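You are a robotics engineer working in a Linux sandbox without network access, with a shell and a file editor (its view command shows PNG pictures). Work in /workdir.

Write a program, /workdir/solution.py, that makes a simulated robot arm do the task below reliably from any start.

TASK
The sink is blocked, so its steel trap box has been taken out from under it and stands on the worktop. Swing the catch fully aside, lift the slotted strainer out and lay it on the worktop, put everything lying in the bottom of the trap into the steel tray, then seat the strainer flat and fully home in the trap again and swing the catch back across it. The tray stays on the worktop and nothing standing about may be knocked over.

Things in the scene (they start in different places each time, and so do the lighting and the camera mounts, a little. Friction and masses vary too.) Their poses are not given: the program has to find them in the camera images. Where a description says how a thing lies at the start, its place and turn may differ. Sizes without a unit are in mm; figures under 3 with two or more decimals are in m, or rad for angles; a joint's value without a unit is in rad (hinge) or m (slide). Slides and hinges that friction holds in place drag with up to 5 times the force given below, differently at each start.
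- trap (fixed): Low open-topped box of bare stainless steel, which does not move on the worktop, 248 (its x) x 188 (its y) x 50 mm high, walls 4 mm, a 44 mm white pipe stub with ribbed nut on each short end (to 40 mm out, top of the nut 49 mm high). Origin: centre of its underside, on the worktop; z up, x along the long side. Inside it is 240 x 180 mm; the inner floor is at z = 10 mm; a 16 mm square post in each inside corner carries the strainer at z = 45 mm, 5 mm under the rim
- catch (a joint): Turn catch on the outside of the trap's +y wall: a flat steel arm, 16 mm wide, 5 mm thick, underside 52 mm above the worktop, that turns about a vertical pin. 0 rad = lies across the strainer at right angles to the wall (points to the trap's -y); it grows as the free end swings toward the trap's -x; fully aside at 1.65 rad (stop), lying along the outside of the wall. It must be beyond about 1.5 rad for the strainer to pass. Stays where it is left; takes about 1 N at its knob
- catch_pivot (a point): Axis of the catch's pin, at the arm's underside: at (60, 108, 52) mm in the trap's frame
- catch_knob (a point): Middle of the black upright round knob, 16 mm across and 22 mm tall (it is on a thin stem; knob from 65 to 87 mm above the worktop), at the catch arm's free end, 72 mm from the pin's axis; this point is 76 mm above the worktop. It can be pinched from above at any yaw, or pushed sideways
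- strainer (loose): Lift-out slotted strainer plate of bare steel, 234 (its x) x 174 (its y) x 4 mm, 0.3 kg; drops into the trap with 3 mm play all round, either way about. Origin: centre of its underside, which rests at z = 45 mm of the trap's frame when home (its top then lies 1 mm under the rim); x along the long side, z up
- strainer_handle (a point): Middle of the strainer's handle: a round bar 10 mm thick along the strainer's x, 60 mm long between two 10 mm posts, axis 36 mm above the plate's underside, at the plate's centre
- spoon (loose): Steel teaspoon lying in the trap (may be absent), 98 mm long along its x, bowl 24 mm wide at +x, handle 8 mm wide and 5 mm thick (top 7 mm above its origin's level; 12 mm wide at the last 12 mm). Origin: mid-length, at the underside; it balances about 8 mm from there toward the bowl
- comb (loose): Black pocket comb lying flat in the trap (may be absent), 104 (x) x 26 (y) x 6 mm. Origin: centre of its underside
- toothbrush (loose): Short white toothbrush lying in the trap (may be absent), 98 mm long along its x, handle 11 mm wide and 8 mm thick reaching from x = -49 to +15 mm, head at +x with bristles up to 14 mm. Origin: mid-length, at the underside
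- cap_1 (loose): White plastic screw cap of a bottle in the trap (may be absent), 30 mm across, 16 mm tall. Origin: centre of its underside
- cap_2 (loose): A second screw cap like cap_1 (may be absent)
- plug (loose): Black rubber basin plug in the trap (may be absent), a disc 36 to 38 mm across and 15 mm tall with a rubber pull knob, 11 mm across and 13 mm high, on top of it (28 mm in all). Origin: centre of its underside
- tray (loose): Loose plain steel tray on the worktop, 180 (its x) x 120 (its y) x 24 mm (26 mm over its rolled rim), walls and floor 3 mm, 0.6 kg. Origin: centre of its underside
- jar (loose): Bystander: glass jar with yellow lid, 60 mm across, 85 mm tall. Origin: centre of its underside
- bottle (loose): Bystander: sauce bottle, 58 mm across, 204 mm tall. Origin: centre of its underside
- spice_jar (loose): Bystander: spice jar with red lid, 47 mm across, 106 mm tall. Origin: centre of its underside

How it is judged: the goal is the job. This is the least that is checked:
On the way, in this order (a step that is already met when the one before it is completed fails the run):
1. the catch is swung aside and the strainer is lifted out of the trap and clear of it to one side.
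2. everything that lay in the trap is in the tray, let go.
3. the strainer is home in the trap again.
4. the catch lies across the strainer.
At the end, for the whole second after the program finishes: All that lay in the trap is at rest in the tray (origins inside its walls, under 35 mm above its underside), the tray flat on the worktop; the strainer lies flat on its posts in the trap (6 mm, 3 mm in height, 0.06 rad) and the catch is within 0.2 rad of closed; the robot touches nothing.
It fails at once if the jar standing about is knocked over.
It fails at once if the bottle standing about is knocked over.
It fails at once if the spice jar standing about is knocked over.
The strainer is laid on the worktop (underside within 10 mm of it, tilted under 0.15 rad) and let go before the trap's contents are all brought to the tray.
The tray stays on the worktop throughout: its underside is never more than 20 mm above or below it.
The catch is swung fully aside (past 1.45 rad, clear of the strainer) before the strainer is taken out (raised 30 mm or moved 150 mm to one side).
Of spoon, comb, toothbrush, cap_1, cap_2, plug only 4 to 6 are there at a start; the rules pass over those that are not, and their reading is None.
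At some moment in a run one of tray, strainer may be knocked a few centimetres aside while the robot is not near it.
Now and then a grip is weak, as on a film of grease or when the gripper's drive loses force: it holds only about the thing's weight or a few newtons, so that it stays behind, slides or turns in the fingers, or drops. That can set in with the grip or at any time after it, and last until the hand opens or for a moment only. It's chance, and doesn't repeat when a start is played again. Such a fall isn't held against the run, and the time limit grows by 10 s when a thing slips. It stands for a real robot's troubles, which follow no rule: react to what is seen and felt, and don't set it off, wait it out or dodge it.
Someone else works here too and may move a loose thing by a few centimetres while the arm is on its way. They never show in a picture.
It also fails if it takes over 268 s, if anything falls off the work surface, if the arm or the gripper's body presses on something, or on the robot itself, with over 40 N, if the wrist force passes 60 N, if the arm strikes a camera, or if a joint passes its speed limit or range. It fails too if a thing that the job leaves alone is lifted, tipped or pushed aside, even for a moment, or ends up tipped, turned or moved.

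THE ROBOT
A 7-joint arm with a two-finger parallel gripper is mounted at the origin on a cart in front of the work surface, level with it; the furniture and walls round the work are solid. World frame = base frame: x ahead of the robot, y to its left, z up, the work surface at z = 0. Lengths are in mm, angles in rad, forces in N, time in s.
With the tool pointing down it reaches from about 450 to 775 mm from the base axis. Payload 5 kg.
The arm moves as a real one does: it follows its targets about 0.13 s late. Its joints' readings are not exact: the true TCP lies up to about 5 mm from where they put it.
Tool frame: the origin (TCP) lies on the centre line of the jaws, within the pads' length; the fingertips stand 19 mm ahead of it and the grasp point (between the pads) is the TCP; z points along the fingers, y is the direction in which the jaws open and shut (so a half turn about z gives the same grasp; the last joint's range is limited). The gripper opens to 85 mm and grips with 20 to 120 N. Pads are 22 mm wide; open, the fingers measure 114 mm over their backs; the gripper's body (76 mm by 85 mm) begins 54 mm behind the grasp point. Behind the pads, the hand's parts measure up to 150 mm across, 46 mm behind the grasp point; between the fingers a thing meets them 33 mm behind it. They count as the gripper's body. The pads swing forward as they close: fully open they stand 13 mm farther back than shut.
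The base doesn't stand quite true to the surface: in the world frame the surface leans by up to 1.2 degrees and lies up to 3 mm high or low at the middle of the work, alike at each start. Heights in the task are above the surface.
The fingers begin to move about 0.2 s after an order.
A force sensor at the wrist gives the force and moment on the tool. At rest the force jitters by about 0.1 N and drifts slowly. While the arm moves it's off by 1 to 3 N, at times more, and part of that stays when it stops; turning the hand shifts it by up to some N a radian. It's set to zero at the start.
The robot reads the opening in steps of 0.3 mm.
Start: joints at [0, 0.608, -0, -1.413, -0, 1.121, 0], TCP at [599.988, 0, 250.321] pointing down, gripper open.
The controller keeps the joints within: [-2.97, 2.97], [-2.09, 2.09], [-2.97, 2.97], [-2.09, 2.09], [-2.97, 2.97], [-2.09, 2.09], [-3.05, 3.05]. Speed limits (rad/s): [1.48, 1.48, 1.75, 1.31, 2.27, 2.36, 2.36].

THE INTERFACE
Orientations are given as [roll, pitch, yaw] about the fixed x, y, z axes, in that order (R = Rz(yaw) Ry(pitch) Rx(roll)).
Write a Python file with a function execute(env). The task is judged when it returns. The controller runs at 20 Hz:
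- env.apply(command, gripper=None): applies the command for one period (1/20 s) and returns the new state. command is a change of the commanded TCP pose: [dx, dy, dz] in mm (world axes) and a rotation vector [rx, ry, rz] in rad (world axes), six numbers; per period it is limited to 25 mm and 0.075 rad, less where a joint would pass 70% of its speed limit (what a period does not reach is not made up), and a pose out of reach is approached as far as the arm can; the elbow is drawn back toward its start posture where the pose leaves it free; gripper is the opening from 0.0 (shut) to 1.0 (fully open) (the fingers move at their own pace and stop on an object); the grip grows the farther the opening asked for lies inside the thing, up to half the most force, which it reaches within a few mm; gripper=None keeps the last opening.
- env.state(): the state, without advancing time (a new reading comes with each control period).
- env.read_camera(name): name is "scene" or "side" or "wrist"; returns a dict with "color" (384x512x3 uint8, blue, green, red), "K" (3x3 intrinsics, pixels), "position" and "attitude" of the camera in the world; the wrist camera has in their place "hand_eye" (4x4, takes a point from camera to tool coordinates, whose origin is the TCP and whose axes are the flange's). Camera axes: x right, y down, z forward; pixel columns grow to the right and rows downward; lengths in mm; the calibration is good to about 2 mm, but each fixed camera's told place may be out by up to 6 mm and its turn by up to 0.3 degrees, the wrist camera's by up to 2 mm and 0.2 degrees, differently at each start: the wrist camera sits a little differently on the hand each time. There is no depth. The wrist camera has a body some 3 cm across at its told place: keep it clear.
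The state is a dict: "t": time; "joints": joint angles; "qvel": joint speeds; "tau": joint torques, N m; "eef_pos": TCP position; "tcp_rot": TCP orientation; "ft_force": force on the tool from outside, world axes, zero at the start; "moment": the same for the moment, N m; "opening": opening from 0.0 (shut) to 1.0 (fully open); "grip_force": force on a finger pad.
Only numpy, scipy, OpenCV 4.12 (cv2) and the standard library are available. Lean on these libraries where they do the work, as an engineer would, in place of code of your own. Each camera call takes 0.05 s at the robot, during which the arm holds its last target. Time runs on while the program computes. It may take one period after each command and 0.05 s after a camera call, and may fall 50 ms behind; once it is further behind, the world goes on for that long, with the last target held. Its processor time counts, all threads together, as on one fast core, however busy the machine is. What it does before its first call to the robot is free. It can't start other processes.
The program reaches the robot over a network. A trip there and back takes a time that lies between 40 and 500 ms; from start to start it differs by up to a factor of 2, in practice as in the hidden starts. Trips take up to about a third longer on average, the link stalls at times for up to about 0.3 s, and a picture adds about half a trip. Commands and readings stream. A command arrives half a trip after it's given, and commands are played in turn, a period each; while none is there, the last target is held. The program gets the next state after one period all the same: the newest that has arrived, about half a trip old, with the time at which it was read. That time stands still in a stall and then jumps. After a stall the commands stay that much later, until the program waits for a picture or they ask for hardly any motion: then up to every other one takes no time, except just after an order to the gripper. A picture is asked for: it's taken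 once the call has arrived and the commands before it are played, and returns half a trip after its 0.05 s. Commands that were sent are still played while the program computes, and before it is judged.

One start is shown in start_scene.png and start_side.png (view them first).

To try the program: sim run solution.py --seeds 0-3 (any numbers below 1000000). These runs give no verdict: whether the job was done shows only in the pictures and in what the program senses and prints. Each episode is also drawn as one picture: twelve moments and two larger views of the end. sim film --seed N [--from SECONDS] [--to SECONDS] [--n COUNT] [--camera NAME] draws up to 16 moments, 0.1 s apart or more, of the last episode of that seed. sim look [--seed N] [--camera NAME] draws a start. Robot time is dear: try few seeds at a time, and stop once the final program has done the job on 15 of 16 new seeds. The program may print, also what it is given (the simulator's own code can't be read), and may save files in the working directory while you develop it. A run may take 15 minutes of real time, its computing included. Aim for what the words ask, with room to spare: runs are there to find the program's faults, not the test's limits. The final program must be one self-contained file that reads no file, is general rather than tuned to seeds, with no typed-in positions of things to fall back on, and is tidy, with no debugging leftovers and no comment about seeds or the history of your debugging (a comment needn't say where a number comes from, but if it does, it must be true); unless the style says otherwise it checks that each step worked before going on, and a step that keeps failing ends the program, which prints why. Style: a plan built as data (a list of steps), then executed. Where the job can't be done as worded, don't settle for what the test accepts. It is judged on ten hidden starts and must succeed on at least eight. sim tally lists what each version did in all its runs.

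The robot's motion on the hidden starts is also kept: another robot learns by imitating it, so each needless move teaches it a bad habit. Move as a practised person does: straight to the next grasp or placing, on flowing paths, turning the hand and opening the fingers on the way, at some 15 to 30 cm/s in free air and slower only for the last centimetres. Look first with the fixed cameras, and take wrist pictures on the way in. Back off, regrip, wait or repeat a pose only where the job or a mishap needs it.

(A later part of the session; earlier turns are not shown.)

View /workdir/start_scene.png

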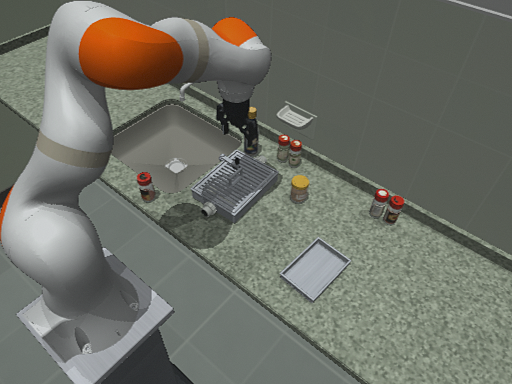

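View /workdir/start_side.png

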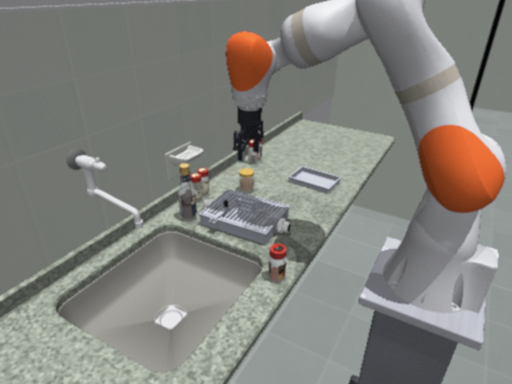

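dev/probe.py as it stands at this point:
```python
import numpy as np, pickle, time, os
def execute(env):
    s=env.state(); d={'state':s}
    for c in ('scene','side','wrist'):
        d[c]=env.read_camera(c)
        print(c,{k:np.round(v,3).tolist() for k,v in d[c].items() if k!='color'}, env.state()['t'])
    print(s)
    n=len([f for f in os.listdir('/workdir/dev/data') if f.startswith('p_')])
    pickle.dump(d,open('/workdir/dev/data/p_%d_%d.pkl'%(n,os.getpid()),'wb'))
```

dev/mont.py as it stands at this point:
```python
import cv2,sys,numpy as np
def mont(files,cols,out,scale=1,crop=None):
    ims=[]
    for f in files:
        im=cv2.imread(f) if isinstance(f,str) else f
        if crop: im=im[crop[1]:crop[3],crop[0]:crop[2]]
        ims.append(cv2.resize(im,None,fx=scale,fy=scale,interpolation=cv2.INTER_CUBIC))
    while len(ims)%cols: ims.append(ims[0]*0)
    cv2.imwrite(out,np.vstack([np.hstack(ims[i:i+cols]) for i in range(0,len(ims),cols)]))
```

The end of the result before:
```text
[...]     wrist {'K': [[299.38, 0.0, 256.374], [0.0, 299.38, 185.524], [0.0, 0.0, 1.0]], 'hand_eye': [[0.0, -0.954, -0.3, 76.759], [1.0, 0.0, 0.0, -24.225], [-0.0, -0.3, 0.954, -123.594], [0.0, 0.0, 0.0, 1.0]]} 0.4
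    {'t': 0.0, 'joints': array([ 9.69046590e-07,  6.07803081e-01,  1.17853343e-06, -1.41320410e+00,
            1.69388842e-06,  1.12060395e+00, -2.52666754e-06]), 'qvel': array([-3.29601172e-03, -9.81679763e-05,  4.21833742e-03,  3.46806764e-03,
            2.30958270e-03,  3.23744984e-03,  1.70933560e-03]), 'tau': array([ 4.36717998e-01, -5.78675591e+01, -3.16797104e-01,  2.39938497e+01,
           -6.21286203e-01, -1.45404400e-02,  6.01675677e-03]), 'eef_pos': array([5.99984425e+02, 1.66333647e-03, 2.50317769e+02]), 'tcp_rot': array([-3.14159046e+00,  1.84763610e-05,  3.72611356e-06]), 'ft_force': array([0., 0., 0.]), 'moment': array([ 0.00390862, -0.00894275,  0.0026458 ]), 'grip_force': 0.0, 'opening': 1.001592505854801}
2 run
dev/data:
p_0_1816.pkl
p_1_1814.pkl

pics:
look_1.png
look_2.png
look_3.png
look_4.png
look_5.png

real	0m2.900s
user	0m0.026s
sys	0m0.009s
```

```bash
cd /workdir; sim run dev/probe.py --seeds 2-23 | grep -E "^seed|wrist \{" | cut -c1-60,100-330 | head -20; cat > dev/ren.py <<'E'
import pickle,glob,cv2,numpy as np,os
L={int(f.split('_')[-1][:-4]):cv2.imread(f).astype(int) for f in glob.glob('/workdir/dev/looks/scene_*.png')}
for f in glob.glob('/workdir/dev/data/p_*.pkl'):
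    d=pickle.load(open(f,'rb'))
    e={s:np.abs(L[s]-d['scene']['color']).mean() for s in L}
    s=min(e,key=e.get); print(s,round(e[s],2),end='; ')
    os.rename(f,f'/workdir/dev/data/start_{s}.pkl')
E
python3 dev/ren.py
cat > dev/ortho.py <<'E'
import pickle,cv2,numpy as np
from scipy.spatial.transform import Rotation as Ro
from mont import mont
def cam(d,c):
    p=d[c];K=np.array(p['K'])
    if c=='wrist':
        T=np.eye(4);T[:3,:3]=Ro.from_euler('xyz',d['state']['tcp_rot']).as_matrix();T[:3,3]=d['state']['eef_pos'];T=T@np.array(p['hand_eye']);return K,T[:3,:3],T[:3,3]
    return K,Ro.from_euler('xyz',p['attitude']).as_matrix(),np.array(p['position'])
def ortho(d,c,z=0):
    K,R,t=cam(d,c)
    X,Y=np.meshgrid(np.arange(1000,300,-1.),np.arange(500,-1000,-1.),indexing='ij')
    P=(np.stack([X,Y,X*0+z],-1)-t)@R@K.T
    im=cv2.remap(d[c]['color'],(P[...,0]/P[...,2]).astype('f'),(P[...,1]/P[...,2]).astype('f'),cv2.INTER_CUBIC)
    for x in range(400,1000,100): cv2.line(im,(0,1000-x),(1500,1000-x),(255,0,0),1);cv2.putText(im,str(x),(0,1000-x),0,.5,(0,255,255))
    for y in range(400,-1000,-100): cv2.line(im,(500-y,0),(500-y,700),(255,0,0),1);cv2.putText(im,str(y),(500-y,15),0,.5,(0,255,255))
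    return im
if __name__=='__main__':
    d=pickle.load(open('data/start_1.pkl','rb'))
    mont([ortho(d,c) for c in('scene','side','wrist')],1,'o.png',0.9)
E
cd dev; python3 ortho.py
```

View /workdir/dev/o.png

```text
seed 2: ran (1.67 s)
    wrist {'K': [[299.38, 0.0, 256.374], [0.0, 299.38, 185.50, -0.954, -0.3, 76.758], [1.0, 0.0, 0.0, -24.225], [-0.0, -0.3, 0.954, -123.595], [0.0, 0.0, 0.0, 1.0]]} 0.3417
seed 3: ran (1.67 s)
    wrist {'K': [[299.38, 0.0, 256.374], [0.0, 299.38, 185.50, -0.954, -0.3, 76.758], [1.0, 0.0, 0.0, -24.225], [-0.0, -0.3, 0.954, -123.594], [0.0, 0.0, 0.0, 1.0]]} 0.35
seed 4: ran (1.75 s)
    wrist {'K': [[299.38, 0.0, 256.374], [0.0, 299.38, 185.50, -0.954, -0.3, 76.759], [1.0, 0.0, 0.0, -24.225], [-0.0, -0.3, 0.954, -123.594], [0.0, 0.0, 0.0, 1.0]]} 0.4167
seed 5: ran (1.66 s)
    wrist {'K': [[299.38, 0.0, 256.374], [0.0, 299.38, 185.50, -0.954, -0.3, 76.758], [1.0, 0.0, 0.0, -24.225], [-0.0, -0.3, 0.954, -123.594], [0.0, 0.0, 0.0, 1.0]]} 0.3333
seed 6: ran (1.64 s)
    wrist {'K': [[299.38, 0.0, 256.374], [0.0, 299.38, 185.50, -0.954, -0.3, 76.758], [1.0, 0.0, 0.0, -24.225], [-0.0, -0.3, 0.954, -123.594], [0.0, 0.0, 0.0, 1.0]]} 0.325
seed 7: ran (1.64 s)
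    wrist {'K': [[299.38, 0.0, 256.374], [0.0, 299.38, 185.50, -0.954, -0.3, 76.759], [1.0, 0.0, 0.0, -24.225], [-0.0, -0.3, 0.954, -123.595], [0.0, 0.0, 0.0, 1.0]]} 0.325
seed 8: ran (1.67 s)
    wrist {'K': [[299.38, 0.0, 256.374], [0.0, 299.38, 185.50, -0.954, -0.3, 76.758], [1.0, 0.0, 0.0, -24.225], [-0.0, -0.3, 0.954, -123.595], [0.0, 0.0, 0.0, 1.0]]} 0.3417
seed 9: ran (1.7 s)
    wrist {'K': [[299.38, 0.0, 256.374], [0.0, 299.38, 185.50, -0.954, -0.3, 76.758], [1.0, 0.0, 0.0, -24.225], [-0.0, -0.3, 0.954, -123.594], [0.0, 0.0, 0.0, 1.0]]} 0.375
seed 10: ran (1.63 s)
    wrist {'K': [[299.38, 0.0, 256.374], [0.0, 299.38, 185.50, -0.954, -0.3, 76.758], [1.0, 0.0, 0.0, -24.225], [-0.0, -0.3, 0.954, -123.593], [0.0, 0.0, 0.0, 1.0]]} 0.3167
seed 11: ran (1.64 s)
    wrist {'K': [[299.38, 0.0, 256.374], [0.0, 299.38, 185.50, -0.954, -0.3, 76.758], [1.0, 0.0, 0.0, -24.225], [-0.0, -0.3, 0.954, -123.595], [0.0, 0.0, 0.0, 1.0]]} 0.325
23 0.95; 2 0.96; 4 0.94; 15 0.97; 6 0.94; 0 0.94; 11 1.0; 19 0.99; 7 0.94; 9 0.94; 18 0.94; 3 0.98; 20 0.94; 12 0.99; 22 0.96; 8 0.92; 13 0.99; 5 0.95; 21 0.94; 17 0.95; 10 0.93; 16 0.98; 1 0.96; 14 0.95;
```

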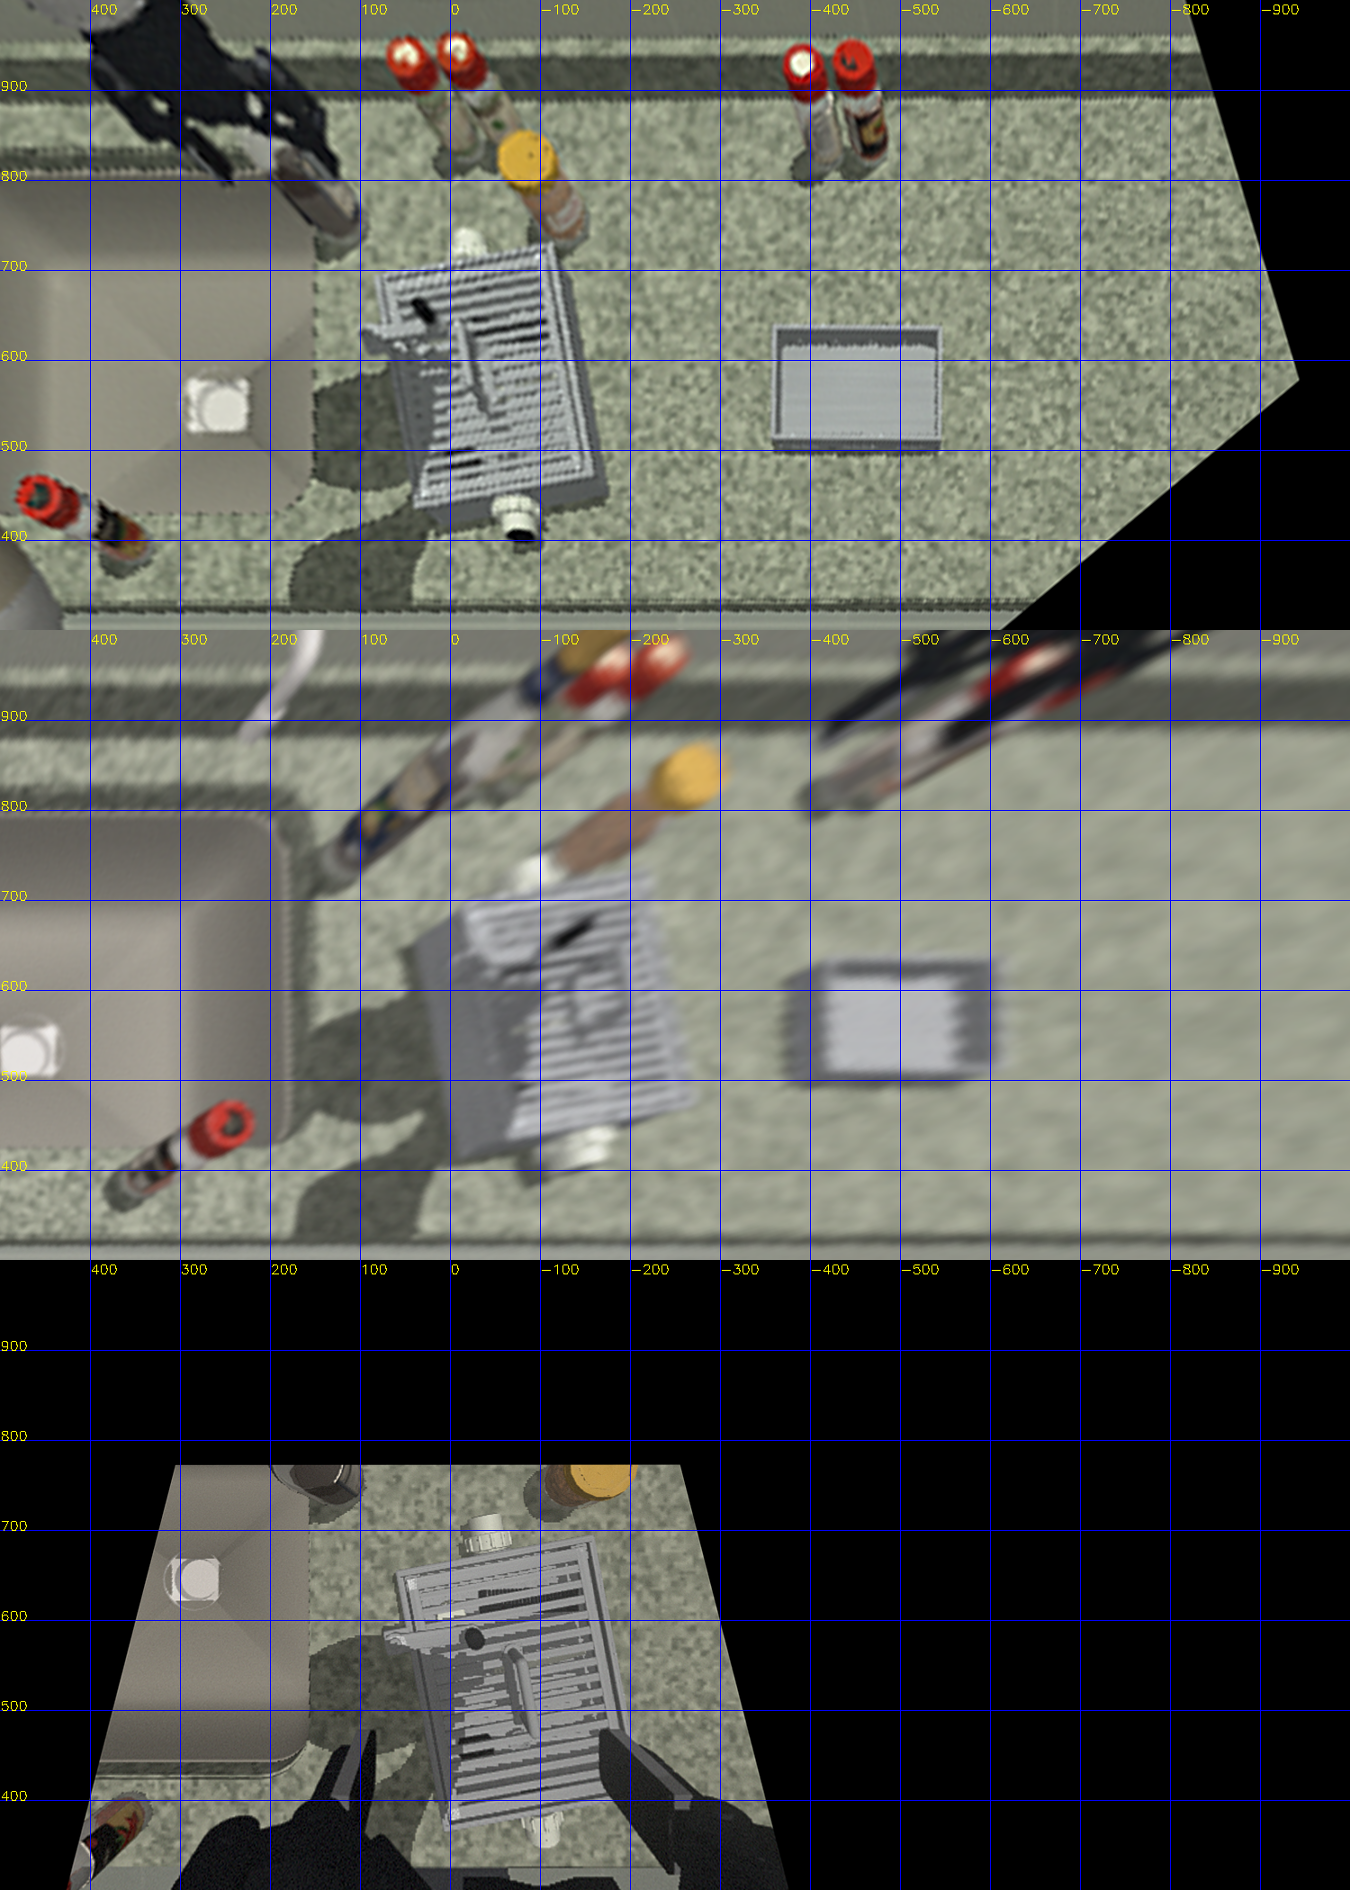

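```bash
cd /workdir/dev; cat > t1.py <<'E'
import pickle,cv2,numpy as np
from mont import mont
ims=[]
for s in (0,2,8,22):
    d=pickle.load(open(f'data/start_{s}.pkl','rb'))
    for c in ('scene','side','wrist'):
        im=d[c]['color'].astype('f')+4
        L=np.log(im)
        g=L[...,1]-0.35*L[...,2]-0.65*L[...,0]
        ims.append(cv2.cvtColor(np.clip((g-np.median(g))*700+160,0,255).astype('u1'),cv2.COLOR_GRAY2BGR))
mont(ims,3,'o.png',1.2)
d=pickle.load(open(f'data/start_9.pkl','rb'))
mont([d['wrist']['color']],1,'o2.png',4,(120,0,450,330))
E
python3 t1.py
```

View /workdir/dev/o.png

View /workdir/dev/o2.png

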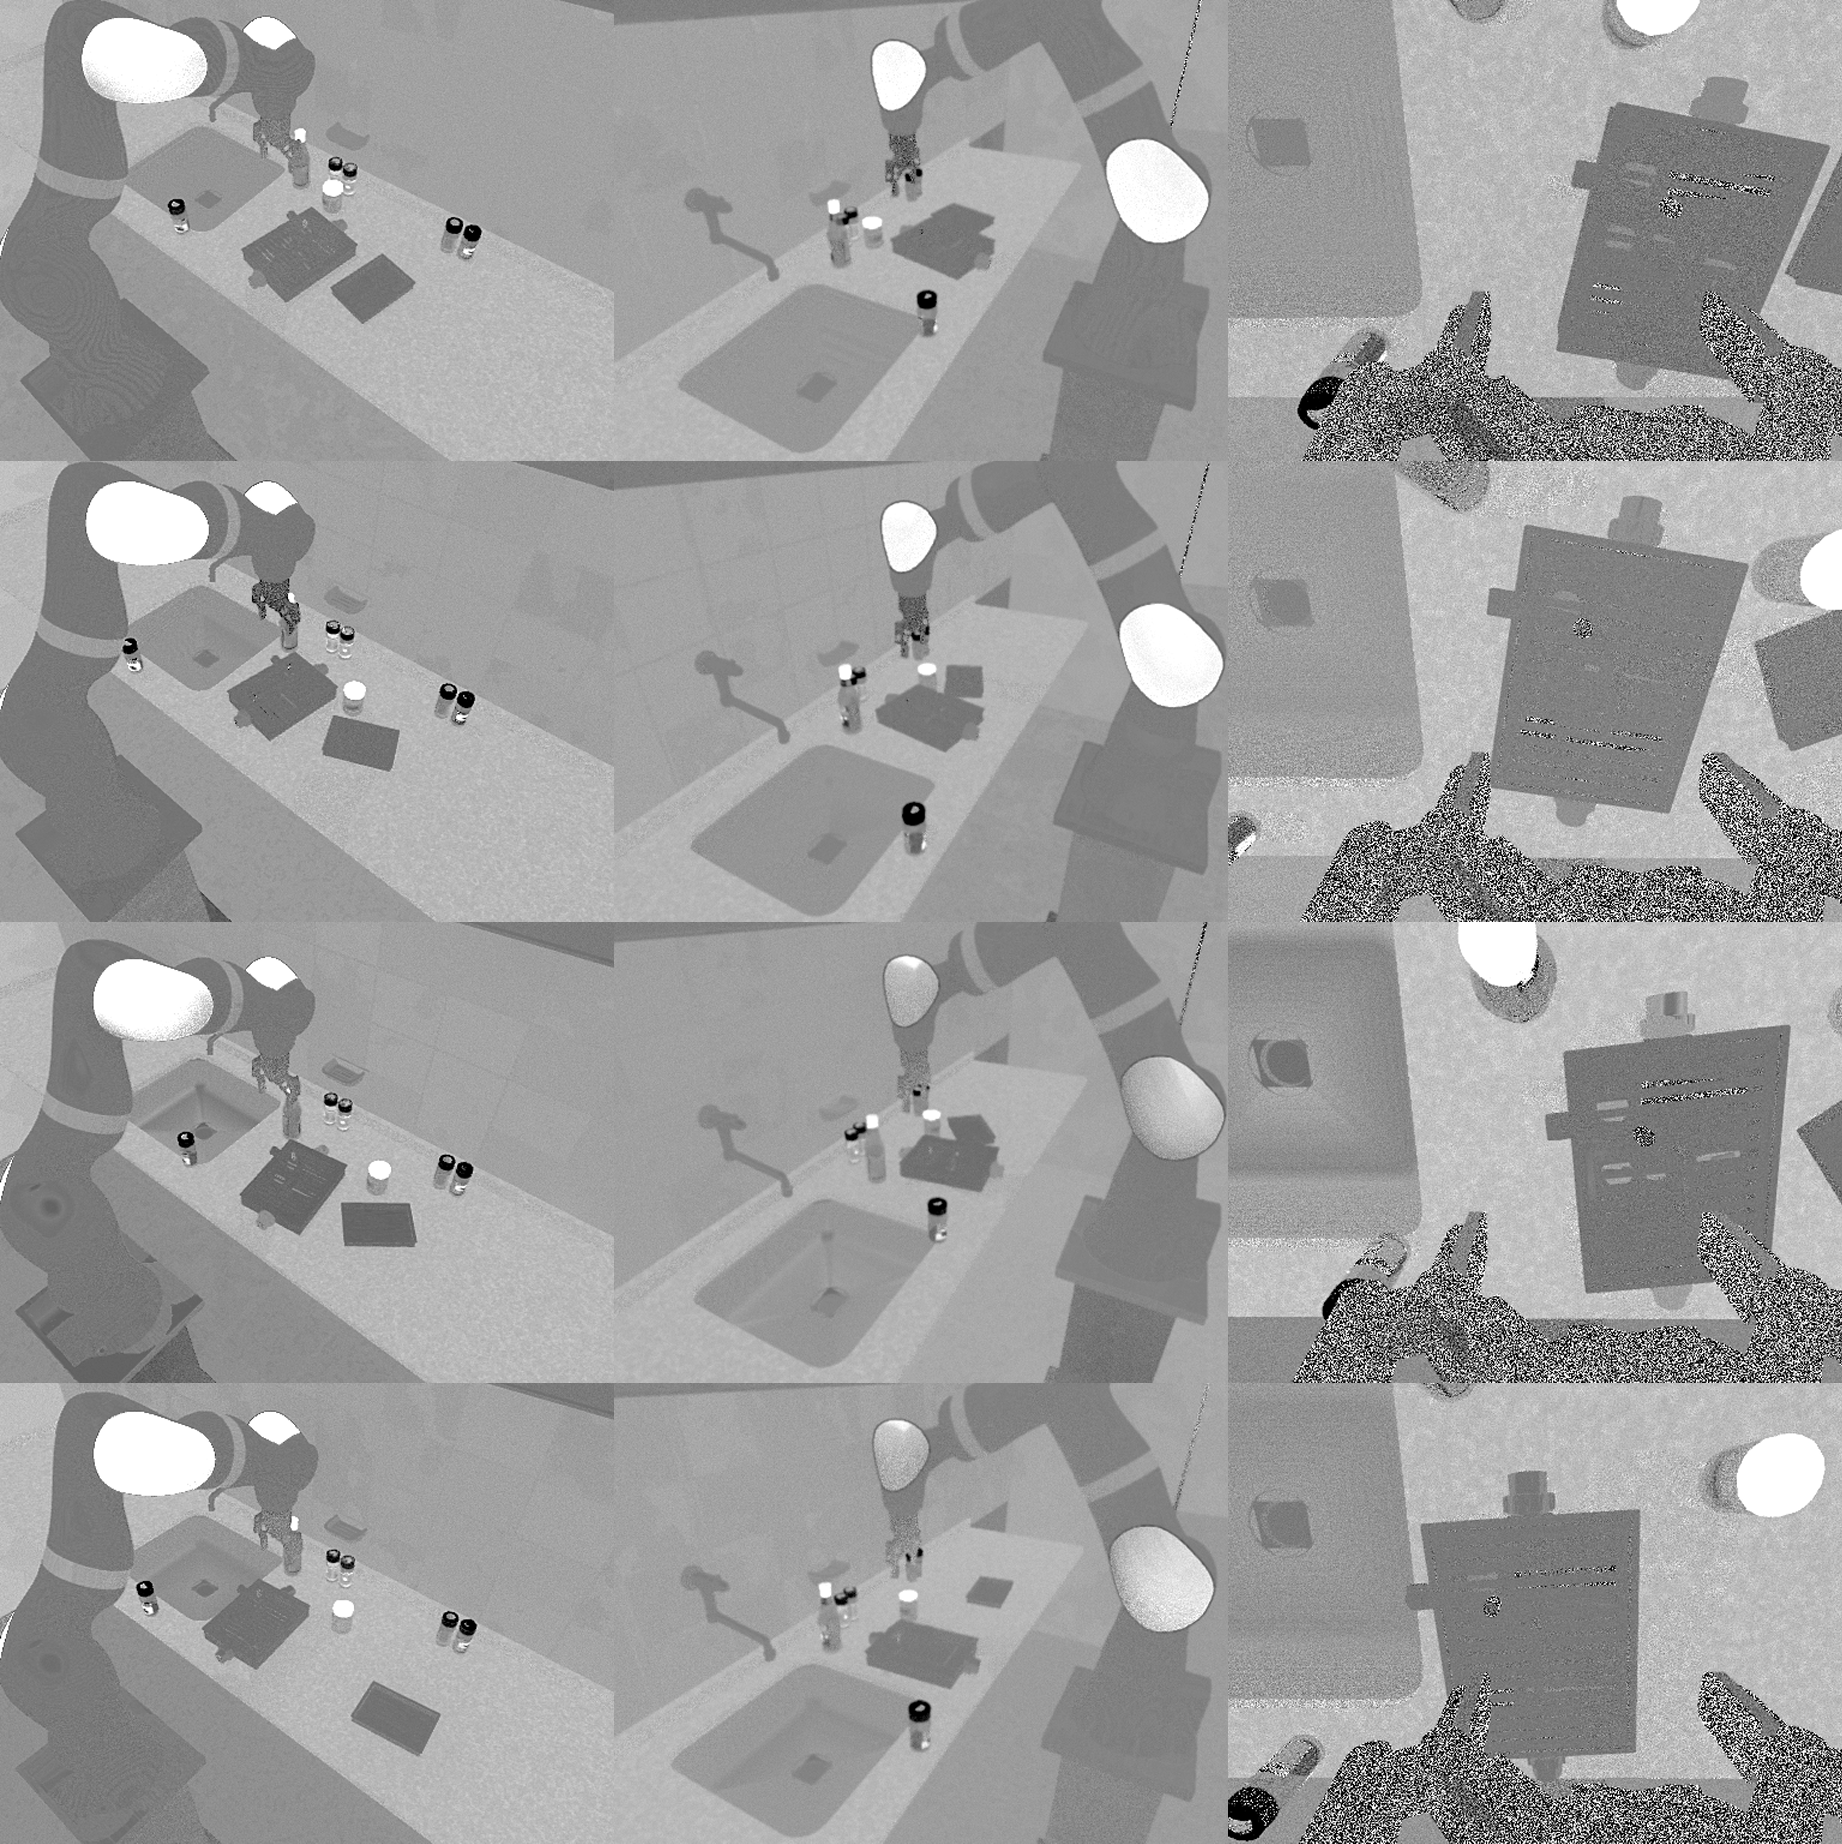

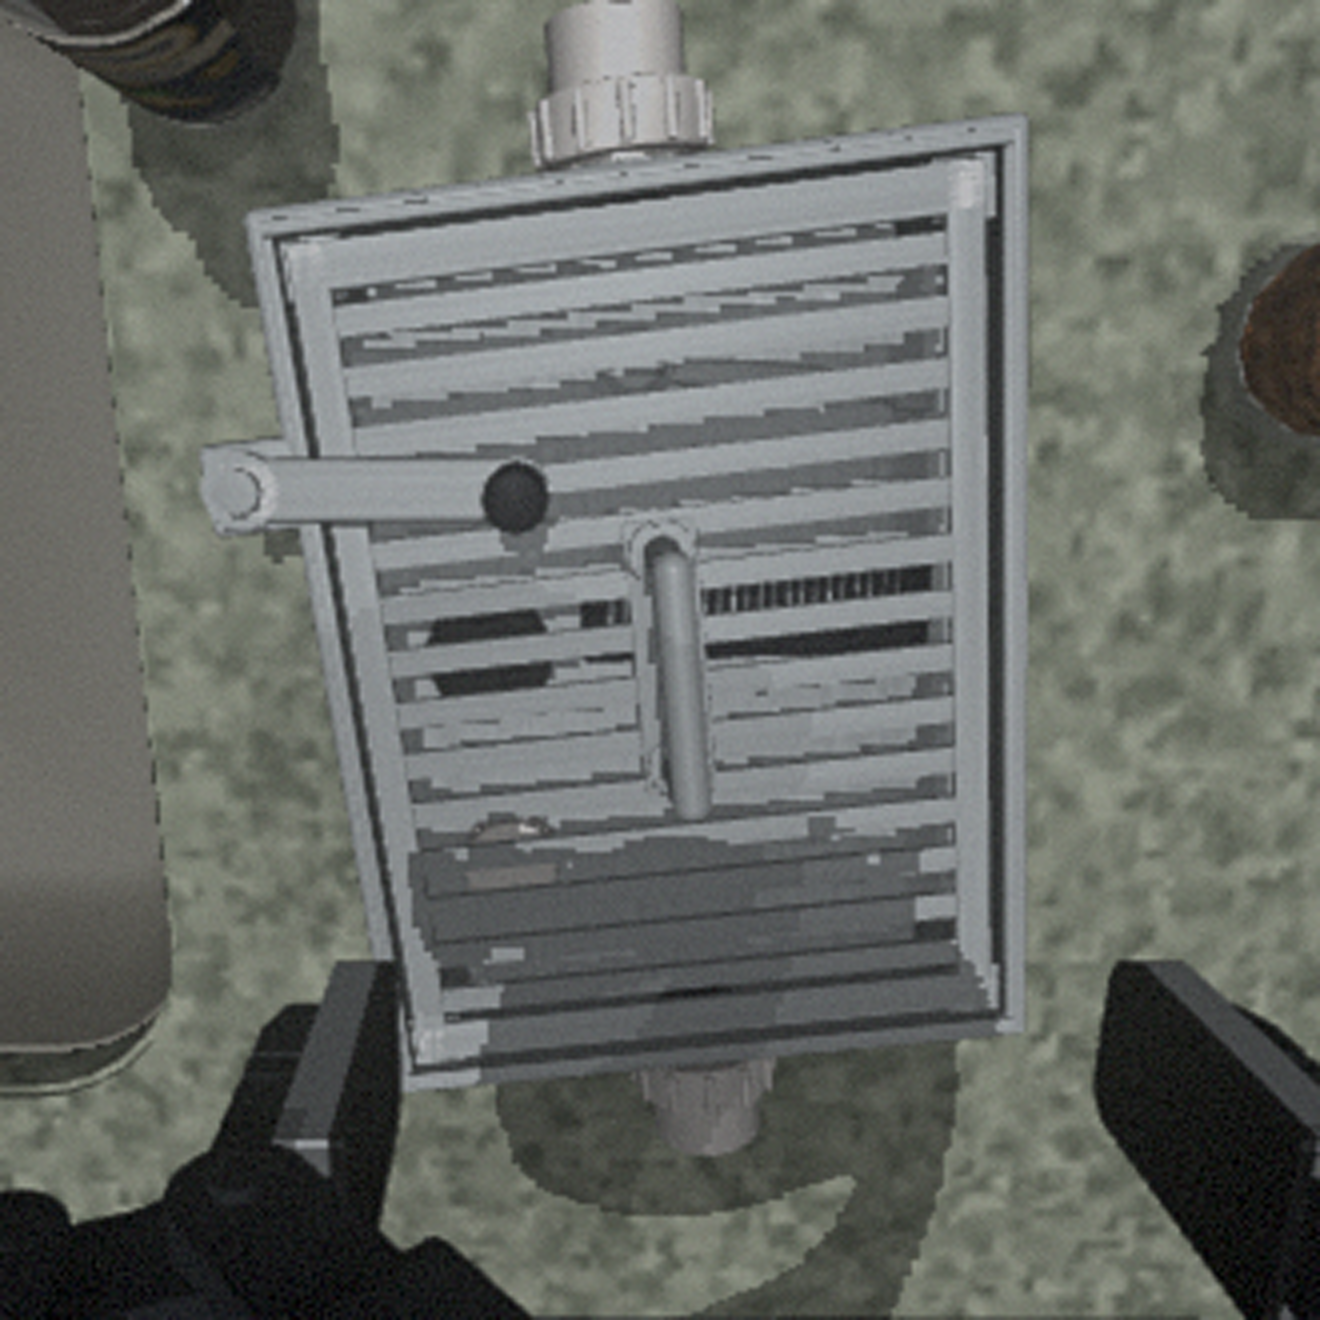

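```bash
cd /workdir/dev; cat > v0.py <<'E'
import pickle,cv2,numpy as np,time
from scipy.spatial.transform import Rotation as Ro
from scipy.optimize import least_squares
from ortho import cam
class View:
    def __init__(s,d,c):
        s.K,s.R,s.t=cam(d,c); s.color=d[c]['color']
        L=np.log(s.color.astype('f')+4)
        s.g=L[...,1]-0.35*L[...,2]-0.65*L[...,0]
        s.lum=s.color.astype('f').mean(2)
    def proj(s,P):
        q=(np.asarray(P,float)-s.t)@s.R@s.K.T
        return q[...,:2]/q[...,2:]
    def at(s,img,uv):
        uv=uv.astype('f')
        return cv2.remap(img,uv[...,0],uv[...,1],cv2.INTER_LINEAR,borderMode=cv2.BORDER_CONSTANT,borderValue=np.nan)
def grid(x0,x1,y0,y1,st,z):
    X,Y=np.meshgrid(np.arange(x0,x1,st),np.arange(y0,y1,st),indexing='ij');return np.stack([X,Y,X*0+z],-1)
if __name__=='__main__':
  for s in range(24):
    d=pickle.load(open(f'data/start_{s}.pkl','rb'))
    out=[]
    for c in('scene','side','wrist'):
        v=View(d,c)
        g=v.at(v.g,v.proj(grid(350,860,-650,140,3,0))); l=v.at(v.lum,v.proj(grid(350,860,-650,140,3,0)))
        top=np.nanpercentile(g[l>40],65)
        st=np.nanmedian(v.at(v.g,v.proj(grid(530,600,-70,-10,2,50))))
        sink=np.nanmedian(v.at(v.g,v.proj(grid(500,700,200,300,2,0))))
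        out.append(np.round([top,top-st,top-sink],3).tolist())
    print(s,out)
E
python3 v0.py
```

```text
0 [[0.09600000083446503, 0.09300000220537186, 0.05000000074505806], [0.06800000369548798, 0.09099999815225601, 0.04500000178813934], [0.07699999958276749, 0.08799999952316284, 0.04500000178813934]]
1 [[0.11900000274181366, 0.09700000286102295, 0.05400000140070915], [0.07699999958276749, 0.08399999886751175, 0.04600000008940697], [0.0860000029206276, 0.0820000022649765, 0.04399999976158142]]
2 [[0.09600000083446503, 0.0989999994635582, 0.057999998331069946], [0.0689999982714653, 0.0860000029206276, 0.04500000178813934], [0.07800000160932541, 0.0860000029206276, 0.04800000041723251]]
3 [[0.10100000351667404, 0.125, 0.05400000140070915], [0.06700000166893005, 0.10999999940395355, 0.04600000008940697], [0.0820000022649765, 0.10599999874830246, 0.041999999433755875]]
4 [[0.10300000011920929, 0.1340000033378601, 0.06499999761581421], [0.07400000095367432, 0.11599999666213989, 0.04500000178813934], [0.07599999755620956, 0.125, 0.05000000074505806]]
5 [[0.10499999672174454, 0.1469999998807907, 0.06800000369548798], [0.0729999989271164, 0.1289999932050705, 0.04800000041723251], [0.09099999815225601, 0.12999999523162842, 0.054999999701976776]]
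6 [[0.08699999749660492, 0.12999999523162842, 0.05700000002980232], [0.0560000017285347, 0.11500000208616257, 0.04800000041723251], [0.08299999684095383, 0.11500000208616257, 0.04899999871850014]]
7 [[0.10400000214576721, 0.07999999821186066, 0.057999998331069946], [0.07100000232458115, 0.0689999982714653, 0.04600000008940697], [0.07599999755620956, 0.07100000232458115, 0.04699999839067459]]
8 [[0.10999999940395355, 0.11500000208616257, 0.07100000232458115], [0.07999999821186066, 0.09600000083446503, 0.04100000113248825], [0.09099999815225601, 0.10400000214576721, 0.061000000685453415]]
9 [[0.09200000017881393, 0.0949999988079071, 0.057999998331069946], [0.06700000166893005, 0.07599999755620956, 0.04500000178813934], [0.08100000023841858, 0.08100000023841858, 0.05000000074505806]]
10 [[0.10499999672174454, 0.11699999868869781, 0.050999999046325684], [0.07500000298023224, 0.09200000017881393, 0.03799999877810478], [0.09200000017881393, 0.10599999874830246, 0.04399999976158142]]
11 [[0.09600000083446503, 0.10000000149011612, 0.054999999701976776], [0.06300000101327896, 0.07800000160932541, 0.04100000113248825], [0.06700000166893005, 0.0820000022649765, 0.041999999433755875]]
12 [[0.10000000149011612, 0.07199999690055847, 0.054999999701976776], [0.07000000029802322, 0.06300000101327896, 0.04600000008940697], [0.07100000232458115, 0.05900000035762787, 0.0430000014603138]]
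13 [[0.09600000083446503, 0.06499999761581421, 0.05400000140070915], [0.06599999964237213, 0.0560000017285347, 0.04500000178813934], [0.07400000095367432, 0.05299999937415123, 0.04100000113248825]]
14 [[0.10000000149011612, 0.11599999666213989, 0.052000001072883606], [0.07100000232458115, 0.10499999672174454, 0.04600000008940697], [0.07199999690055847, 0.10000000149011612, 0.039000000804662704]]
15 [[0.09600000083446503, 0.10400000214576721, 0.06499999761581421], [0.07800000160932541, 0.09000000357627869, 0.04699999839067459], [0.07999999821186066, 0.08900000154972076, 0.050999999046325684]]
16 [[0.09799999743700027, 0.06800000369548798, 0.05999999865889549], [0.07900000363588333, 0.05900000035762787, 0.04600000008940697], [0.07999999821186066, 0.05700000002980232, 0.05000000074505806]]
17 [[0.10700000077486038, 0.003000000026077032, 0.054999999701976776], [0.07900000363588333, 0.09099999815225601, 0.04500000178813934], [0.10199999809265137, 0.004999999888241291, 0.04399999976158142]]
18 [[0.0949999988079071, 0.0949999988079071, 0.052000001072883606], [0.0689999982714653, 0.08799999952316284, 0.04600000008940697], [0.08699999749660492, 0.0860000029206276, 0.0430000014603138]]
19 [[0.10899999737739563, 0.08299999684095383, 0.054999999701976776], [0.0729999989271164, 0.07199999690055847, 0.04600000008940697], [0.07500000298023224, 0.06800000369548798, 0.0430000014603138]]
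20 [[0.10199999809265137, 0.11900000274181366, 0.05299999937415123], [0.06400000303983688, 0.10199999809265137, 0.04500000178813934], [0.07900000363588333, 0.10100000351667404, 0.0430000014603138]]
21 [[0.10000000149011612, 0.10700000077486038, 0.0560000017285347], [0.07199999690055847, 0.009999999776482582, 0.04600000008940697], [0.07900000363588333, 0.010999999940395355, 0.04899999871850014]]
22 [[0.10100000351667404, 0.0989999994635582, 0.06199999898672104], [0.07199999690055847, 0.0860000029206276, 0.04399999976158142], [0.08500000089406967, 0.09399999678134918, 0.05400000140070915]]
23 [[0.1080000028014183, 0.12999999523162842, 0.050999999046325684], [0.08500000089406967, 0.11800000071525574, 0.04399999976158142], [0.09000000357627869, 0.11500000208616257, 0.04100000113248825]]
```

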